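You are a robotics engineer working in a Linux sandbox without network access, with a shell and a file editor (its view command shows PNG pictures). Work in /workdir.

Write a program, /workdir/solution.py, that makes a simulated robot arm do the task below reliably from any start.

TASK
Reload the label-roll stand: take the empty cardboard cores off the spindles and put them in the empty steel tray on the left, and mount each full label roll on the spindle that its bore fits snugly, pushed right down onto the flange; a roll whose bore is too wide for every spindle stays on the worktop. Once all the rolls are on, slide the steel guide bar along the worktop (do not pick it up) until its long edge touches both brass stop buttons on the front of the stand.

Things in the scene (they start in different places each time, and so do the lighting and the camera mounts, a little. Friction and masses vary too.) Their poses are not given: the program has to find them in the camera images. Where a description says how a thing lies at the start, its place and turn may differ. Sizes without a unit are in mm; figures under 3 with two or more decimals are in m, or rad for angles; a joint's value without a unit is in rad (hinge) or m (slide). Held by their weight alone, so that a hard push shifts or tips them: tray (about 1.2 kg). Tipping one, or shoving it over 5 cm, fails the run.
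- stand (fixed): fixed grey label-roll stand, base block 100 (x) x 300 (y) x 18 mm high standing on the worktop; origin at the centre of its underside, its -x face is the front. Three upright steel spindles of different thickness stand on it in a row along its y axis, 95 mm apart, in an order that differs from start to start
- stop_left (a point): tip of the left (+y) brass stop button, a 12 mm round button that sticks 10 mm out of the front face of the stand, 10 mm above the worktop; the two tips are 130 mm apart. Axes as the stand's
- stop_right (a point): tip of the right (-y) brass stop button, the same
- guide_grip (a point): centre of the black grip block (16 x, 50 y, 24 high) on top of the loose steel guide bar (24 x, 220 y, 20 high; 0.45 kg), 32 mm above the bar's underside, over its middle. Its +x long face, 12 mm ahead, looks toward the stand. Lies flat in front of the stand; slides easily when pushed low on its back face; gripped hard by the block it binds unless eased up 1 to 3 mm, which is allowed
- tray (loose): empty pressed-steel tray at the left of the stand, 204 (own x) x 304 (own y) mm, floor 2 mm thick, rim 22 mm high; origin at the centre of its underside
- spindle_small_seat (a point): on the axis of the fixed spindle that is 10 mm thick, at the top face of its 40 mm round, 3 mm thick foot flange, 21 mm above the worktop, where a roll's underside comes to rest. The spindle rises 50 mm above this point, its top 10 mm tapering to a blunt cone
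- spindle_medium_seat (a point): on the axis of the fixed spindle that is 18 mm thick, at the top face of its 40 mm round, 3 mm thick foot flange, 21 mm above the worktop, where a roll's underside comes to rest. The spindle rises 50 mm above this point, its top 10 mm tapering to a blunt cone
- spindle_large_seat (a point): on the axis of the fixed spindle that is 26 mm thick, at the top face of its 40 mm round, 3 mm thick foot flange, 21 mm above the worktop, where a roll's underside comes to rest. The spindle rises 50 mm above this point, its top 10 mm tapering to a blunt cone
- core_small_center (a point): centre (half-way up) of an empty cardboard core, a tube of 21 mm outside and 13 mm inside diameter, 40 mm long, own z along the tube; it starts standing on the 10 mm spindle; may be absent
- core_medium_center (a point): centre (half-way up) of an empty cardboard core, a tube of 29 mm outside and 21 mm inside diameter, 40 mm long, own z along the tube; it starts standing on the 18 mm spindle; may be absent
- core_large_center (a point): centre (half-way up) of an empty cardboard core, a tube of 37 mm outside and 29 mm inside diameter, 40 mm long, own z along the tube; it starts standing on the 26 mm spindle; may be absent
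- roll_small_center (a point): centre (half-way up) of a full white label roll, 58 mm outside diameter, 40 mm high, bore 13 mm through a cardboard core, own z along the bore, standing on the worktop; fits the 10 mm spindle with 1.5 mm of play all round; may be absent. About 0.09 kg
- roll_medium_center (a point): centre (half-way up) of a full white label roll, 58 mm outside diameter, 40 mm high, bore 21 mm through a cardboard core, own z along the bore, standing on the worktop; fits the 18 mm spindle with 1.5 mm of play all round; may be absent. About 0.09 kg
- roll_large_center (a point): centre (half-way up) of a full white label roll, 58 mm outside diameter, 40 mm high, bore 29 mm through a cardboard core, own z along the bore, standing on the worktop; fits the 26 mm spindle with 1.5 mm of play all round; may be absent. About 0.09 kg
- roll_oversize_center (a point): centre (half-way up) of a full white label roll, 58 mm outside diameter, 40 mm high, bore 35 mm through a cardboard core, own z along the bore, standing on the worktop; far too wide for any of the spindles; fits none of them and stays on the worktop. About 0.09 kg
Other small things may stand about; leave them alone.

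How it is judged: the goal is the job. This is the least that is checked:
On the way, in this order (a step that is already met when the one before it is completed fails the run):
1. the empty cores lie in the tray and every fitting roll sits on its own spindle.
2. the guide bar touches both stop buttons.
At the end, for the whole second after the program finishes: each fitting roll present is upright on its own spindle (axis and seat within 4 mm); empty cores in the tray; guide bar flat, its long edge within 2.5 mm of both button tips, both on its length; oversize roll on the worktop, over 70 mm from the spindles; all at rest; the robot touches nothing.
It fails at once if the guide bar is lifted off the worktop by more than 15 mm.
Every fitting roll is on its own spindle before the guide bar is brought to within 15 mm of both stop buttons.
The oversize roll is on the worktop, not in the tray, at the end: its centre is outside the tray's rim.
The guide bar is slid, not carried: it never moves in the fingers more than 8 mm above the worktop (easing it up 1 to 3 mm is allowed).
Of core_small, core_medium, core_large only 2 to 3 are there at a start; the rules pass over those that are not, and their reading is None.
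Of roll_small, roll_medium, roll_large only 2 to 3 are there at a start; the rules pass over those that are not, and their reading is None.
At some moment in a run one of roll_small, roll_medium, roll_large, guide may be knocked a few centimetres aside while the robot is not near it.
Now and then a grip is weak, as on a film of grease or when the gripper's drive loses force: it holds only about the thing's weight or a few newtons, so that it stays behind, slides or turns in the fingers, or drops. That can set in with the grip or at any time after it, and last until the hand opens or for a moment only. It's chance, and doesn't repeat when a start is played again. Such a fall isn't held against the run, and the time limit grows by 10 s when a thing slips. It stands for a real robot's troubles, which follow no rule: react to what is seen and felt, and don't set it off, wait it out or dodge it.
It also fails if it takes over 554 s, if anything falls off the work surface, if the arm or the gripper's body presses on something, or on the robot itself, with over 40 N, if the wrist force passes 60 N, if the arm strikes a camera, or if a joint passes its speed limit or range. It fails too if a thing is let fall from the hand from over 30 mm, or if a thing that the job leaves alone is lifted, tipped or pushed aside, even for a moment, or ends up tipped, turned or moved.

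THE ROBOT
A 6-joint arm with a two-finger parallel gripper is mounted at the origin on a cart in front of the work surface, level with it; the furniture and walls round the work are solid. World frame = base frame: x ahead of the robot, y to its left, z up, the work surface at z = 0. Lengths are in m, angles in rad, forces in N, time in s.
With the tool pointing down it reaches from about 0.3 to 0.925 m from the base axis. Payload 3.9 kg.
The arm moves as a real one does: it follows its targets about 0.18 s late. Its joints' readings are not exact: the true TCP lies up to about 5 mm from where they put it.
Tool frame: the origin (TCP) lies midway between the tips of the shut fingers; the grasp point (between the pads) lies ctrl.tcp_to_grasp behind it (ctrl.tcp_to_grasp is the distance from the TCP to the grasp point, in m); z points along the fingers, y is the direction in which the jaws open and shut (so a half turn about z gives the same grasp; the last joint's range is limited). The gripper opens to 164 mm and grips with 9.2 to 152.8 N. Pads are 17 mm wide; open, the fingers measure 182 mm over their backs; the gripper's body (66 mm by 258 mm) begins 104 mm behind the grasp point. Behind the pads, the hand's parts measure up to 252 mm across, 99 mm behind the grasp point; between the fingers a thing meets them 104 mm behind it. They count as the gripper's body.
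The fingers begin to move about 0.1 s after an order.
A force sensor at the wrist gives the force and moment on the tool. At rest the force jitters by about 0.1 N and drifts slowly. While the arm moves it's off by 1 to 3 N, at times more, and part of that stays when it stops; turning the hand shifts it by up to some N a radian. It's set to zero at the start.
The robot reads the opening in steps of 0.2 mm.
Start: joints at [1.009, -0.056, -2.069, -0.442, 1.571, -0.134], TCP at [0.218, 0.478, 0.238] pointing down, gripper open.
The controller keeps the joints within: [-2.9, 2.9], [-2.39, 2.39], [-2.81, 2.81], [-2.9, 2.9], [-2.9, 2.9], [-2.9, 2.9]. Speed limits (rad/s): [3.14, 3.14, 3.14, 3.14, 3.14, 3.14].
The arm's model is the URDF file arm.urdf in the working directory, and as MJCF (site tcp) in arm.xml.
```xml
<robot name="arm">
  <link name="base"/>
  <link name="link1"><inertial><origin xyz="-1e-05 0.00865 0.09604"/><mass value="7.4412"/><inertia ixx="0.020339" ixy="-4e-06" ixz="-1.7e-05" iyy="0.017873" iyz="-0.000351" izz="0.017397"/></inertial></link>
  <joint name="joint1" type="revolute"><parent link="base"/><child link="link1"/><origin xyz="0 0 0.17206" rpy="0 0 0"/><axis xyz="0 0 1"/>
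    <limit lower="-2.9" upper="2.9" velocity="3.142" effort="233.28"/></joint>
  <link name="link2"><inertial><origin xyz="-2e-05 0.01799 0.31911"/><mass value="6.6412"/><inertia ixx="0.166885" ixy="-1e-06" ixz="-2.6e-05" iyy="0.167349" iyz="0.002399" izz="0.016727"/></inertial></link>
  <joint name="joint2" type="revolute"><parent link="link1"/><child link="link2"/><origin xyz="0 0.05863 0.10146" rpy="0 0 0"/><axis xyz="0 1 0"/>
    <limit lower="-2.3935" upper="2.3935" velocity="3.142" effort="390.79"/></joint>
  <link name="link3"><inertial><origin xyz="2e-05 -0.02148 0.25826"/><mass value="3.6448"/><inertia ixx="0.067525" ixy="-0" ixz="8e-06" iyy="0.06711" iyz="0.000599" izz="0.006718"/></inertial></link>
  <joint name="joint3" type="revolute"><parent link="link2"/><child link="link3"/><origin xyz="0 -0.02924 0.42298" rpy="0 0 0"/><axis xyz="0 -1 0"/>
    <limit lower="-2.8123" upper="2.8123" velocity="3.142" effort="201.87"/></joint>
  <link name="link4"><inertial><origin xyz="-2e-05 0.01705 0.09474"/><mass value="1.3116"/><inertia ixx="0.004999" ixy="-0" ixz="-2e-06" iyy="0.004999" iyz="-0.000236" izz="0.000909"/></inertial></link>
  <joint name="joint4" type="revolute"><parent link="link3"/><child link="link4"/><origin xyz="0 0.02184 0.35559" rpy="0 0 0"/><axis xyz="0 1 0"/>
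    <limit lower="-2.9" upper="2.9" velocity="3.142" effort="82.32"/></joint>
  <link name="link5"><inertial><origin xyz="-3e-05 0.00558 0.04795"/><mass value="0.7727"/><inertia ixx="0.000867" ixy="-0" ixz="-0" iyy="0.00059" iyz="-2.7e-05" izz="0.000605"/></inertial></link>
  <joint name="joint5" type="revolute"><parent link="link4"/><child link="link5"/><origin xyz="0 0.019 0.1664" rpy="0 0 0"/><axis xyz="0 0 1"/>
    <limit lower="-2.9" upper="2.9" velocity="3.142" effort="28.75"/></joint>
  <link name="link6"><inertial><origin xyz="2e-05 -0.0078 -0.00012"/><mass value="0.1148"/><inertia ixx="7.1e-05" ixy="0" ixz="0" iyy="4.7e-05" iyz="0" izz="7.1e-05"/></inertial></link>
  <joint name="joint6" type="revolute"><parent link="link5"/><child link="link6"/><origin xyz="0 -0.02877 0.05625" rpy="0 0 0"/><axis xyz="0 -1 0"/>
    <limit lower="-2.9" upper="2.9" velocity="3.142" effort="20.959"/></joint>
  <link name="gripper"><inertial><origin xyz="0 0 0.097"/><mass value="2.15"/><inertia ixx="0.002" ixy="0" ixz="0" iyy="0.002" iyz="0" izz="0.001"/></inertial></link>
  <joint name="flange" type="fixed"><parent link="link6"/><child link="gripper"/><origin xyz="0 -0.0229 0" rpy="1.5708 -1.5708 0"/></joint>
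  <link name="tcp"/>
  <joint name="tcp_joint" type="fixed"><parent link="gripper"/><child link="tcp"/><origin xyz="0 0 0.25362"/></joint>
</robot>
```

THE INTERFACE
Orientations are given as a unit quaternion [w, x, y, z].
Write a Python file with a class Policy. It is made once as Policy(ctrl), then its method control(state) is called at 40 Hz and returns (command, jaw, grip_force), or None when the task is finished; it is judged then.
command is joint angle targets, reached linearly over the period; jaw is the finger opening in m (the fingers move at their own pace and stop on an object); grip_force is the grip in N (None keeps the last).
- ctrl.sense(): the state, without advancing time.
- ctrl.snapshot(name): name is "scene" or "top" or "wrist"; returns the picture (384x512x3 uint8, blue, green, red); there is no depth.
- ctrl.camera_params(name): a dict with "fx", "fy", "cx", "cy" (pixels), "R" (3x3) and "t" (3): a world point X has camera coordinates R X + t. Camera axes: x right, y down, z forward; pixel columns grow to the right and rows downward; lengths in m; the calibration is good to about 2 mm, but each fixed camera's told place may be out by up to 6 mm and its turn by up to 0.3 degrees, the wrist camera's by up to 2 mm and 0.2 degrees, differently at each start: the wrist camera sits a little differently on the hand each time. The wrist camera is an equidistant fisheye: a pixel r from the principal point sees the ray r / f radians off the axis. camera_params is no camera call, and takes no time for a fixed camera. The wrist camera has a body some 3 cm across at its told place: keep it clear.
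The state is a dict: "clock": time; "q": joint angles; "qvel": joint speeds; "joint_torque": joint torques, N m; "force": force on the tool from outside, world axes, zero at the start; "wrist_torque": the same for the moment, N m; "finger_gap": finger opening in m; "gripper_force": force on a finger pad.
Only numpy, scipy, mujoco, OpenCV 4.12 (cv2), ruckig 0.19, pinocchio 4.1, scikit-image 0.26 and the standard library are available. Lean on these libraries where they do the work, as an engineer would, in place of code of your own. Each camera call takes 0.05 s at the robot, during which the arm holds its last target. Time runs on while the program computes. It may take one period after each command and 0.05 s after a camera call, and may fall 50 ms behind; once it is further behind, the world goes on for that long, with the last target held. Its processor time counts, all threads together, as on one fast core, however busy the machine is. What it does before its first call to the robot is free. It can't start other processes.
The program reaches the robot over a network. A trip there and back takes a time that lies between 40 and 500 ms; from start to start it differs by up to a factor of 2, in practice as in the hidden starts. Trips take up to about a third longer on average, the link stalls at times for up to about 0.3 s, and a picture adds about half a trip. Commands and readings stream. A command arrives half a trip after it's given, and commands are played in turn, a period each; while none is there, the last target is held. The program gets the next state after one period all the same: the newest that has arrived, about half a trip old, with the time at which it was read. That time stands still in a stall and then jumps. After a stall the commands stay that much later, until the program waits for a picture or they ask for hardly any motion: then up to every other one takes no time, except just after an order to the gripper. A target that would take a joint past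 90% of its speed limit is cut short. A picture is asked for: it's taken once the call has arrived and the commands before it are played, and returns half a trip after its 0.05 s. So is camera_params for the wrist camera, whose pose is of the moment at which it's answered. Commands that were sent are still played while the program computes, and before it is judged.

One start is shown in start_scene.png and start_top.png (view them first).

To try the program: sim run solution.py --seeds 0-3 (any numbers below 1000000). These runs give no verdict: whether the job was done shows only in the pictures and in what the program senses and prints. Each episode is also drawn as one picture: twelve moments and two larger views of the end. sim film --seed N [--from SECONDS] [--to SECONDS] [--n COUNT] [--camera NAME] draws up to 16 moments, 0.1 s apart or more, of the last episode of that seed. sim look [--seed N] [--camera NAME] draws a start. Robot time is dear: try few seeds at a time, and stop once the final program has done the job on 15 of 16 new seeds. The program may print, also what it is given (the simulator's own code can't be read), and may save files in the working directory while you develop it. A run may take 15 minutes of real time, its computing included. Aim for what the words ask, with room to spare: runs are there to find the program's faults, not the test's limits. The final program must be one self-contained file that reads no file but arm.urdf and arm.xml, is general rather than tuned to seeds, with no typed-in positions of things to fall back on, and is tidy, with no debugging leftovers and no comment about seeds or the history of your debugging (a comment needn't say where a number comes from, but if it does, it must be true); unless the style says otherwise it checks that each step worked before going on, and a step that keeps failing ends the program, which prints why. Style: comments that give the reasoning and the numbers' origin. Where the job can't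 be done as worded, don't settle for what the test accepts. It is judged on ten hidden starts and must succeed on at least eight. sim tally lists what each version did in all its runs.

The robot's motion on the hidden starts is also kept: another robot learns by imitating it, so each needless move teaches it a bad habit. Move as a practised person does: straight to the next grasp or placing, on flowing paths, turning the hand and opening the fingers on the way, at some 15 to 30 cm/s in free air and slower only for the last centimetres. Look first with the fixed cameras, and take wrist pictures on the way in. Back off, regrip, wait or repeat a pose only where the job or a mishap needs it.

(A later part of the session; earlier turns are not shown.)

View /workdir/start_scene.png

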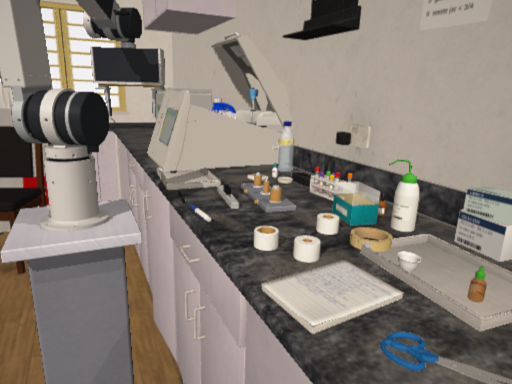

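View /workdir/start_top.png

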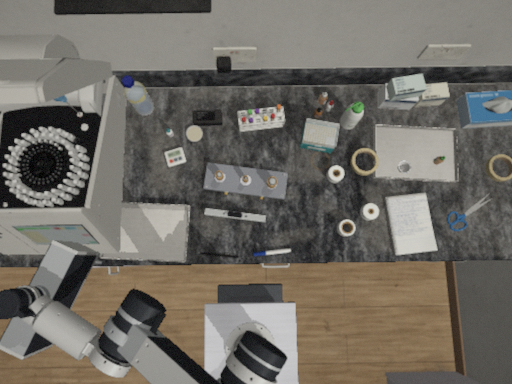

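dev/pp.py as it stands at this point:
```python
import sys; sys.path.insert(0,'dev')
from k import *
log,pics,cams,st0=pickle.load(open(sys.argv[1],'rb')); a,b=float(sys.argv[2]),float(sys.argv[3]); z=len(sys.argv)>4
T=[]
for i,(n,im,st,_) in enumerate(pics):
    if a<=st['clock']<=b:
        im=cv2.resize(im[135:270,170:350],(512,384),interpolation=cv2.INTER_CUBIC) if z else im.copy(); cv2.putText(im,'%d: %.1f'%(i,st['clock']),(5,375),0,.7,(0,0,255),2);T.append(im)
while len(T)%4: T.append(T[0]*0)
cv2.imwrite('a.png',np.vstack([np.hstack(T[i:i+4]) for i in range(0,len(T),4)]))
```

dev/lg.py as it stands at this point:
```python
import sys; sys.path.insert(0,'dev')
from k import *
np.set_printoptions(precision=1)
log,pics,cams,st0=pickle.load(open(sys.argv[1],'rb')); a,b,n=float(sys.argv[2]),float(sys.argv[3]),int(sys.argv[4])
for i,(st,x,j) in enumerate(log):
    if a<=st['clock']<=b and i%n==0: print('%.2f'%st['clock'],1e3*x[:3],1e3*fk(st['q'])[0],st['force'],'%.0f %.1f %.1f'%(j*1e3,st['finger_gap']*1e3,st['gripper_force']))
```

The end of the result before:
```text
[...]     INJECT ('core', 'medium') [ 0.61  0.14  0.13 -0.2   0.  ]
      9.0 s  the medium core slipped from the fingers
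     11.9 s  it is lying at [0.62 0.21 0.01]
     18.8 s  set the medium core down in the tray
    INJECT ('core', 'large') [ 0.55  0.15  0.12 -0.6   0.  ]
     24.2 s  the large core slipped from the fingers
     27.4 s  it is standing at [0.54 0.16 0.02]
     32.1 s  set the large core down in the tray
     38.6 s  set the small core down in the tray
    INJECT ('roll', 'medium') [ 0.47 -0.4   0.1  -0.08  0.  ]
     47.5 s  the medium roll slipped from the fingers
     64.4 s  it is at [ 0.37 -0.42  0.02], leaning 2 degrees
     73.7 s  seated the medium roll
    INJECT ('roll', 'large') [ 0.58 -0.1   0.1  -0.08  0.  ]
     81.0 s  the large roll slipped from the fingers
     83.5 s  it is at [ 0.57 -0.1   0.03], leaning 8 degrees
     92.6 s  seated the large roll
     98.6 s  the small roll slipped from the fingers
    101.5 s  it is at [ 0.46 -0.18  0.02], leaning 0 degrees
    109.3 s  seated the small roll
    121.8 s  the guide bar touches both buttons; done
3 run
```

```bash
cd /workdir; python3 dev/pp.py data/run_522377.pkl 44 80; cp a.png b.png; python3 dev/pp.py data/run_511888.pkl 40 102; python3 -c "
import pickle,numpy as np
log=pickle.load(open('data/run_511888.pkl','rb'))[0]
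print([(round(s['clock'],1),s['force'].round()) for s,_,_ in log if np.linalg.norm(s['force'])>40][::6])"; sim film --seed 11 --from 55 --to 62 --n 12
```

View /workdir/b.png

View /workdir/a.png

```text
[(15.1, array([-16.,  -4.,  43.]))]
picture: /workdir/pics/part_0_11.png
```

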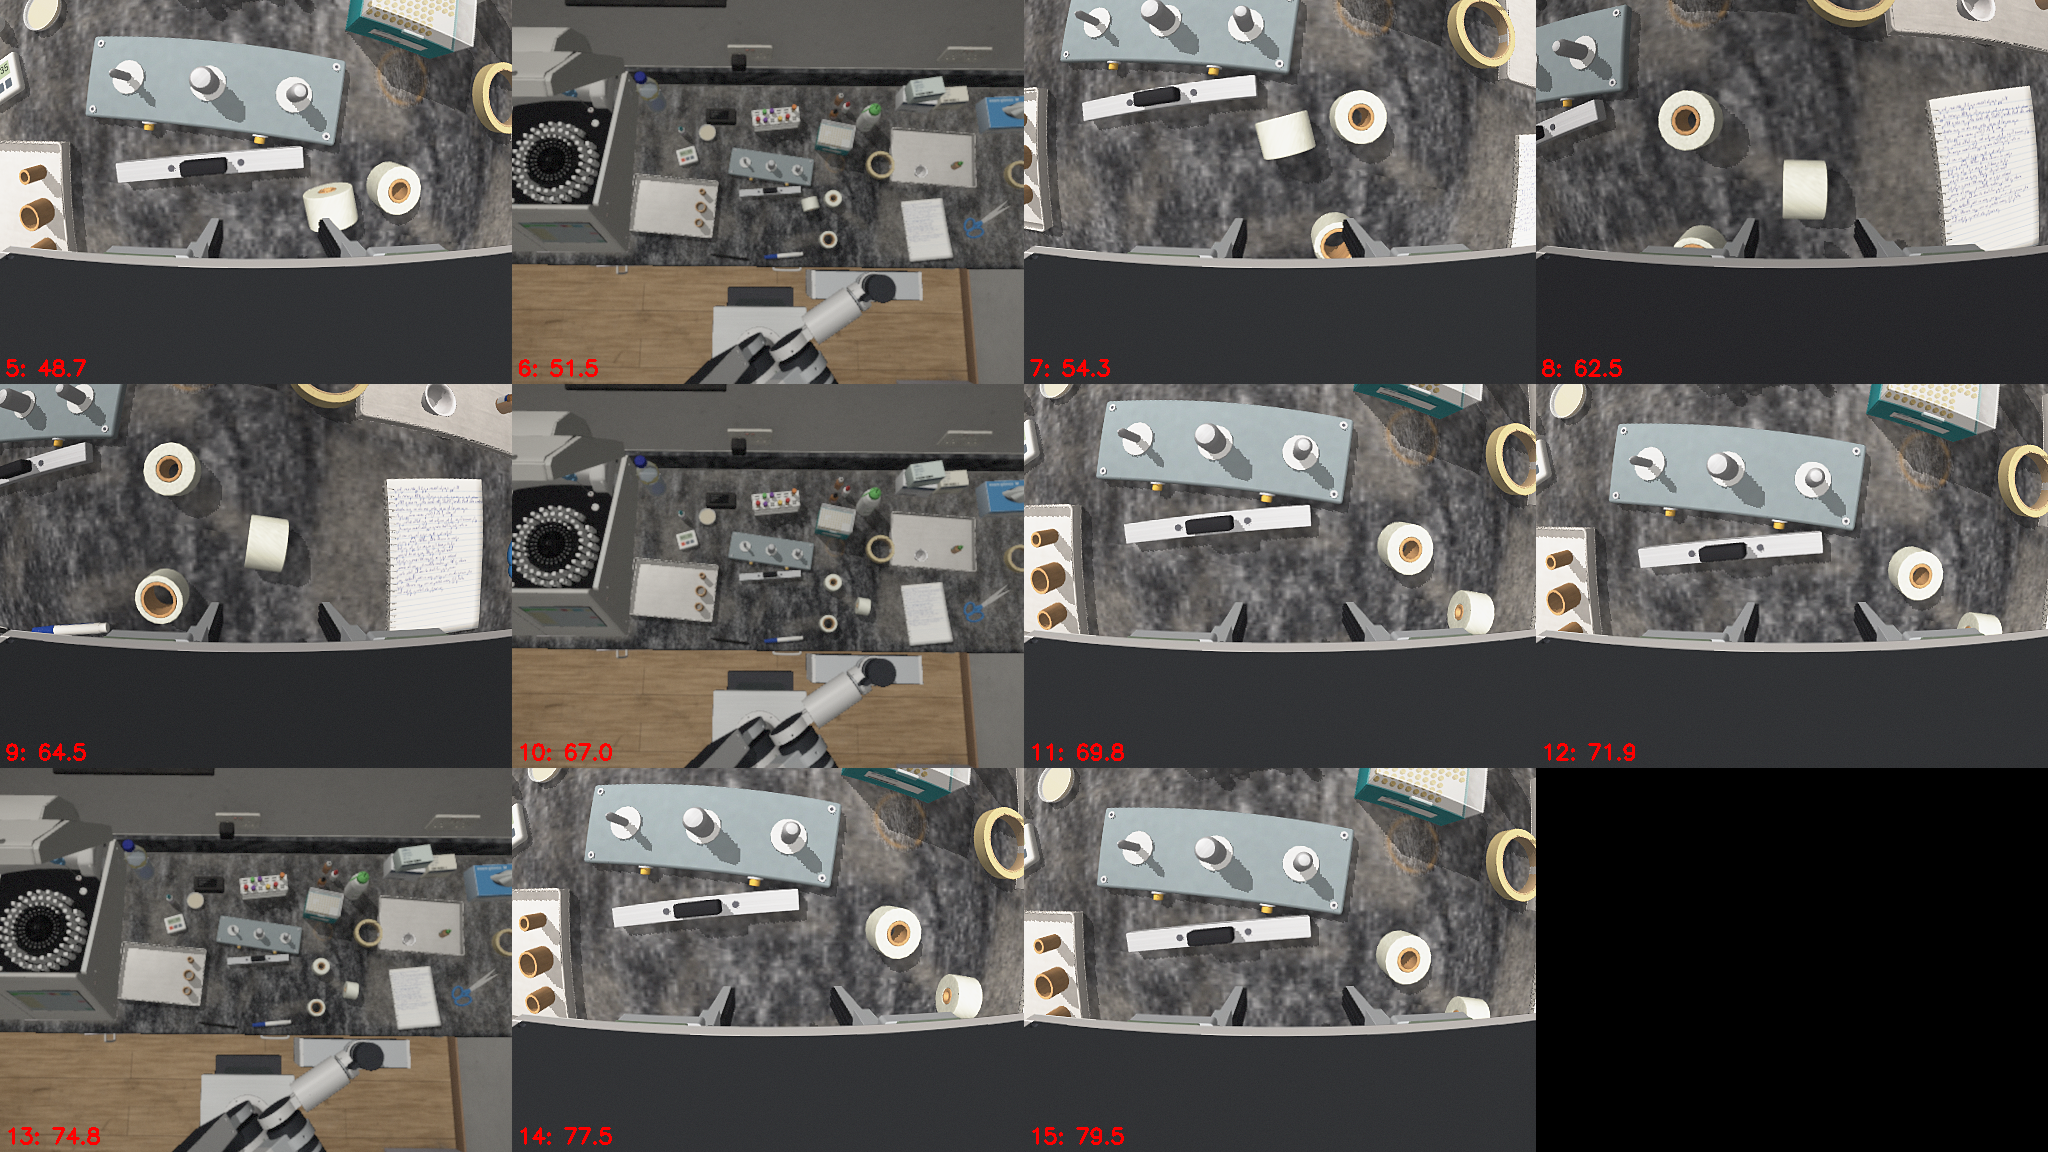

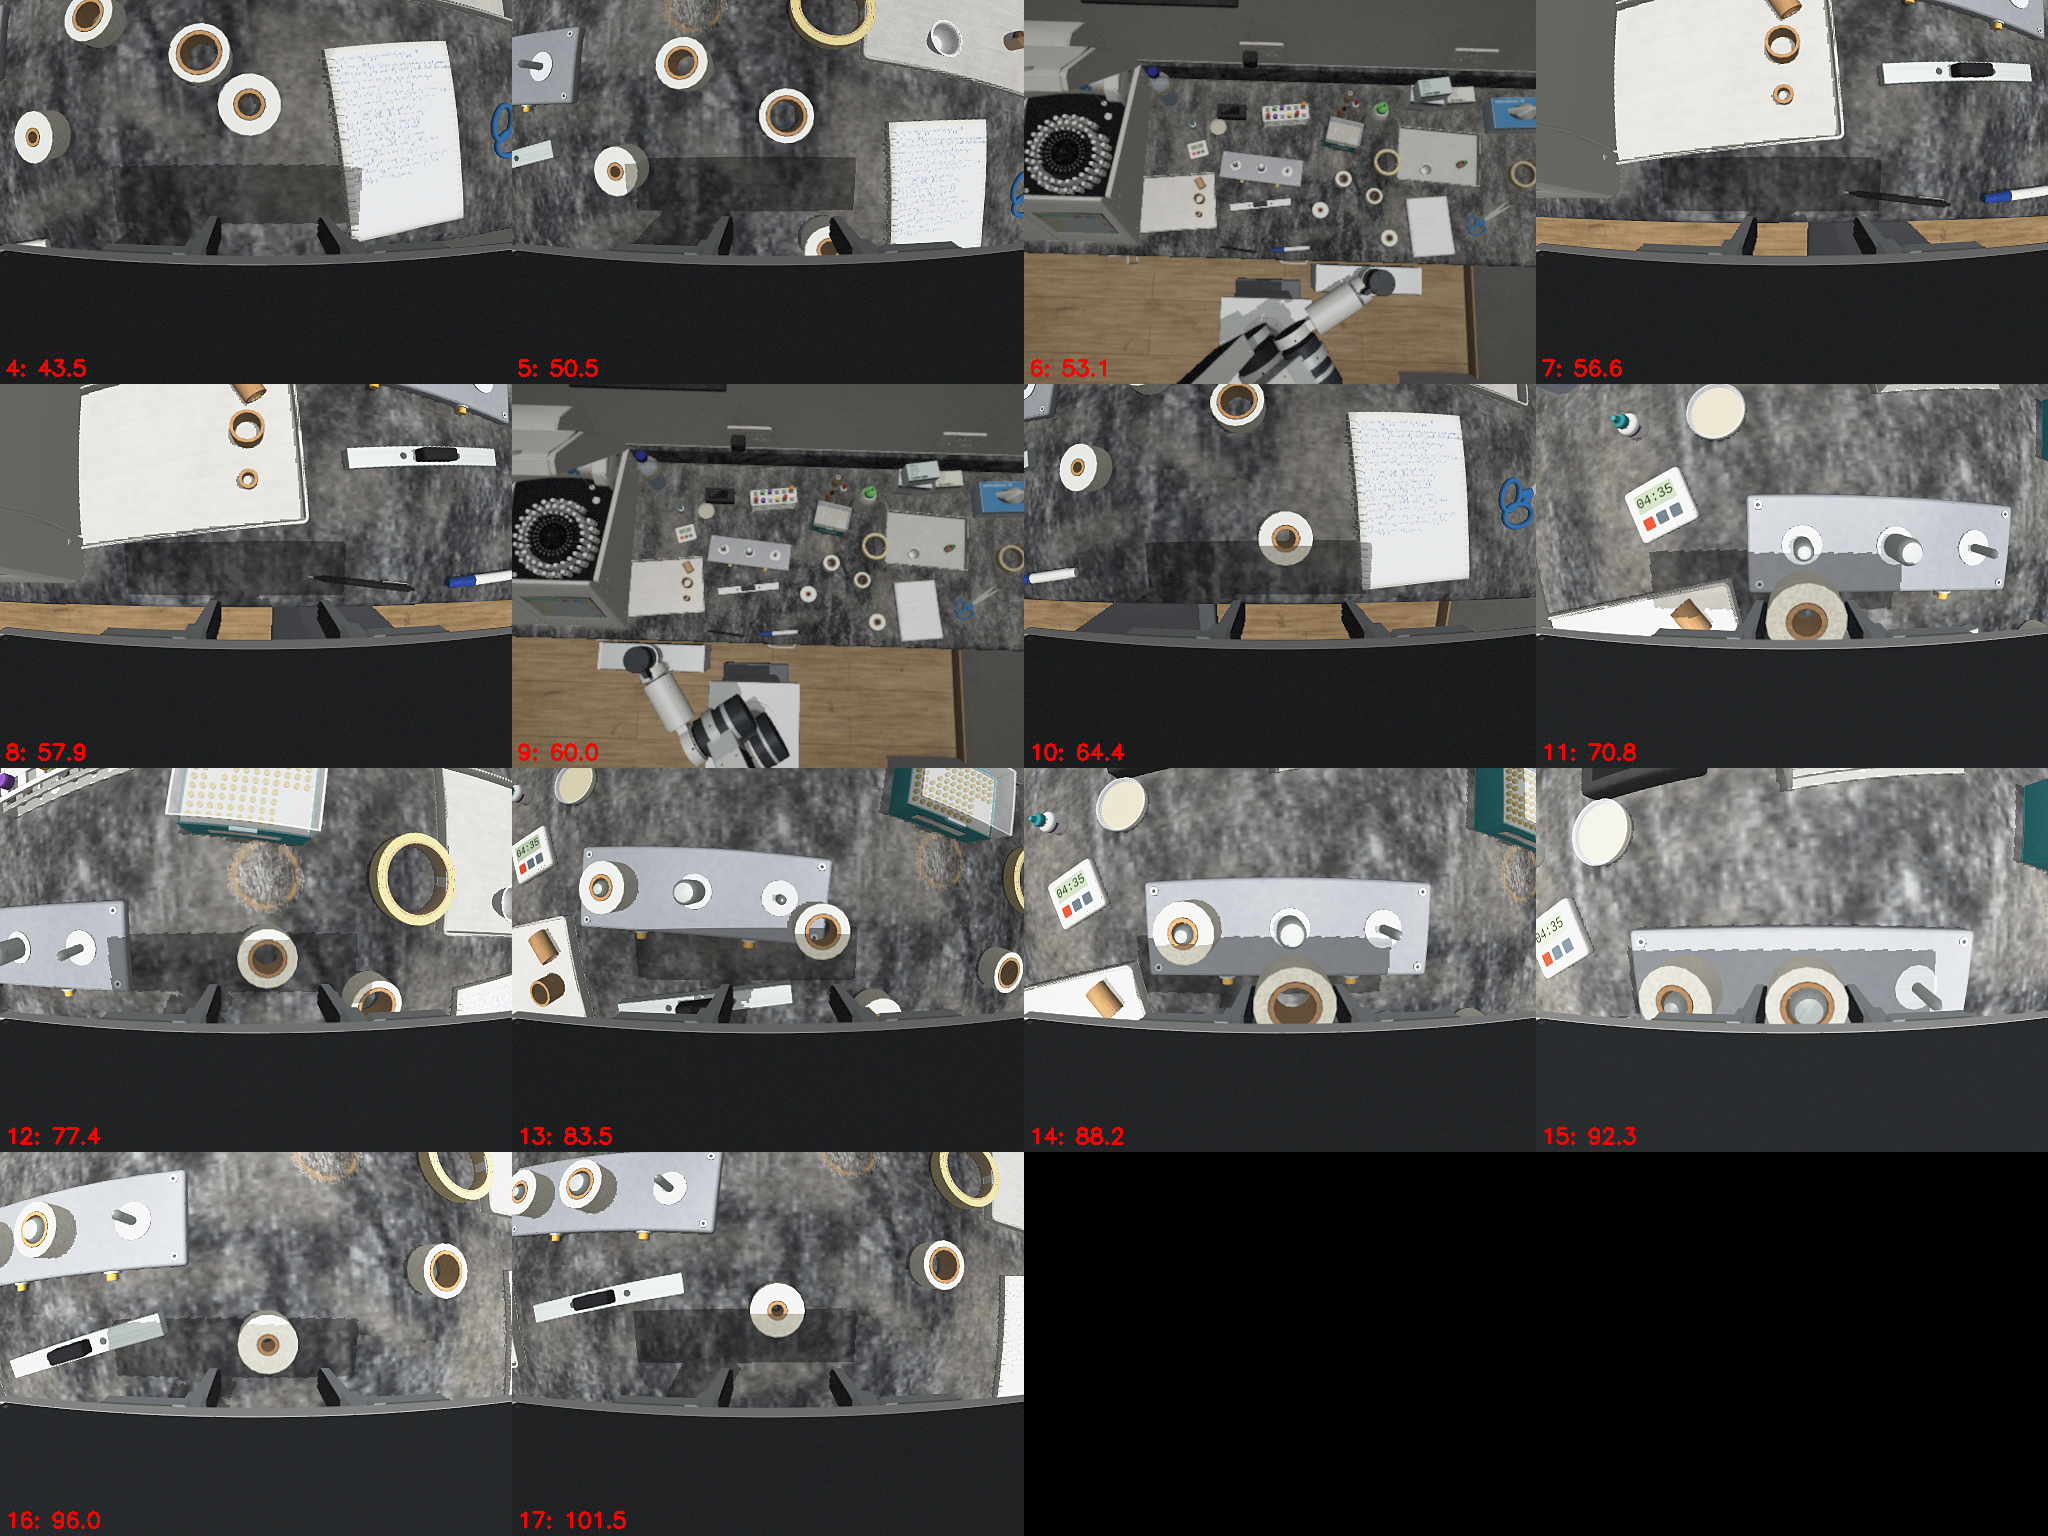

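```bash
cd /workdir; python3 dev/pp.py data/run_511888.pkl 10 28;  python3 dev/lg.py data/run_511888.pkl 13.8 16 3; sim film --seed 12 --from 12.5 --to 15.5 --n 8 --camera wrist
```

View /workdir/a.png

```text
13.84 [623.1 206.9  51. ] [593.9 189.7 104.1] [-0.8 -0.2  1. ] 56 55.9 0.0
13.97 [623.1 206.9  42. ] [600.8 193.6  97.8] [-0.1  0.   0. ] 56 55.9 0.0
14.04 [623.1 206.9  33. ] [604.8 195.8  94. ] [0.8 0.4 0. ] 56 55.9 0.0
14.12 [623.1 206.9  24. ] [608.  197.6  90.8] [0.4 0.3 0.2] 56 55.9 0.0
14.19 [623.1 206.9  15.8] [610.7 199.2  88.4] [-0.1 -0.3  0.3] 56 55.9 0.0
14.27 [623.1 206.9   9.8] [613.6 200.8  85.9] [-0.2 -0.9  0.4] 56 55.9 0.0
14.34 [623.1 206.9   7.2] [616.3 202.3  83.2] [-0.3 -1.   0.2] 56 55.9 0.0
14.42 [623.1 206.9   6.7] [618.7 203.6  80.3] [-0.2 -0.9  0.4] 56 55.9 0.0
14.49 [623.1 206.9   6.7] [620.5 204.5  76.3] [-0.4 -0.1  1.4] 28 55.9 0.0
14.56 [623.1 206.9   6.7] [621.8 205.2  71.5] [ 0.2 -0.1 -0.2] 28 55.9 0.0
14.63 [623.1 206.9   6.7] [623.3 205.8  64.9] [0.2 0.3 1.2] 28 55.9 0.0
14.71 [623.1 206.9   6.7] [623.6 206.1  56.6] [0.3 0.  0.1] 28 55.9 0.0
14.78 [623.1 206.9   6.7] [623.5 206.4  47.6] [-0.7 -0.5  0.7] 28 55.9 0.0
14.86 [623.1 206.9   7. ] [623.4 206.5  38.5] [-0.6 -0.3  0.7] 28 55.9 0.0
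14.93 [623.1 206.9   9. ] [623.4 206.6  29.6] [-0.2 -0.6 -0. ] 28 55.9 0.0
14.97 [623.1 206.9  14.2] [623.3 206.6  24.9] [-0.4 -1.3 -0.8] 28 55.9 0.0
15.05 [623.1 206.9  23.4] [623.8 206.8  18.2] [-15.9  -4.5  42.6] 28 56.1 23.3
15.12 [623.1 206.9  36.4] [627.4 208.1  17.4] [-11.7  -1.   59.1] 28 56.1 29.7
15.22 [623.1 206.9  52.1] [627.8 208.   14. ] [ 3.3 -0.6  1.9] 28 55.9 1.4
15.30 [623.1 206.9  68.7] [623.7 207.    8.4] [-0.9 -0.8 -1.7] 28 50.9 0.0
15.38 [623.1 206.9  84.7] [622.9 206.8   6.8] [-0.3 -0.5 -0.5] 28 41.0 0.0
15.44 [623.1 206.9  98.2] [623.  206.8   6.8] [-0.6 -0.4  2.2] 28 39.5 12.0
15.52 [623. 207. 108.] [623.1 206.9   6.8] [-1.1 -0.6  2.6] 28 39.5 12.0
15.59 [622.4 207.3 113.8] [623.1 206.9   6.8] [-1.1 -0.4  2.6] 28 39.5 12.0
15.62 [621.3 208.  116. ] [623.1 206.9   6.7] [-1.  -0.5  2.6] 28 39.5 12.0
15.62 [619.6 209.1 116.2] [623.1 206.9   6.7] [-1.  -0.5  2.6] 28 39.5 12.0
15.67 [617.4 210.5 116. ] [623.1 206.9   6.8] [-1.2 -0.5  2.6] 28 39.5 12.0
15.74 [614.8 212.1 115.6] [622.7 206.8   7.2] [ 0.  -0.4 -1.1] 28 39.5 12.0
15.82 [611.9 214.  115.2] [621.9 206.6   9.8] [-0.6 -0.8 -1.7] 28 39.5 12.0
picture: /workdir/pics/part_1_12.png
```

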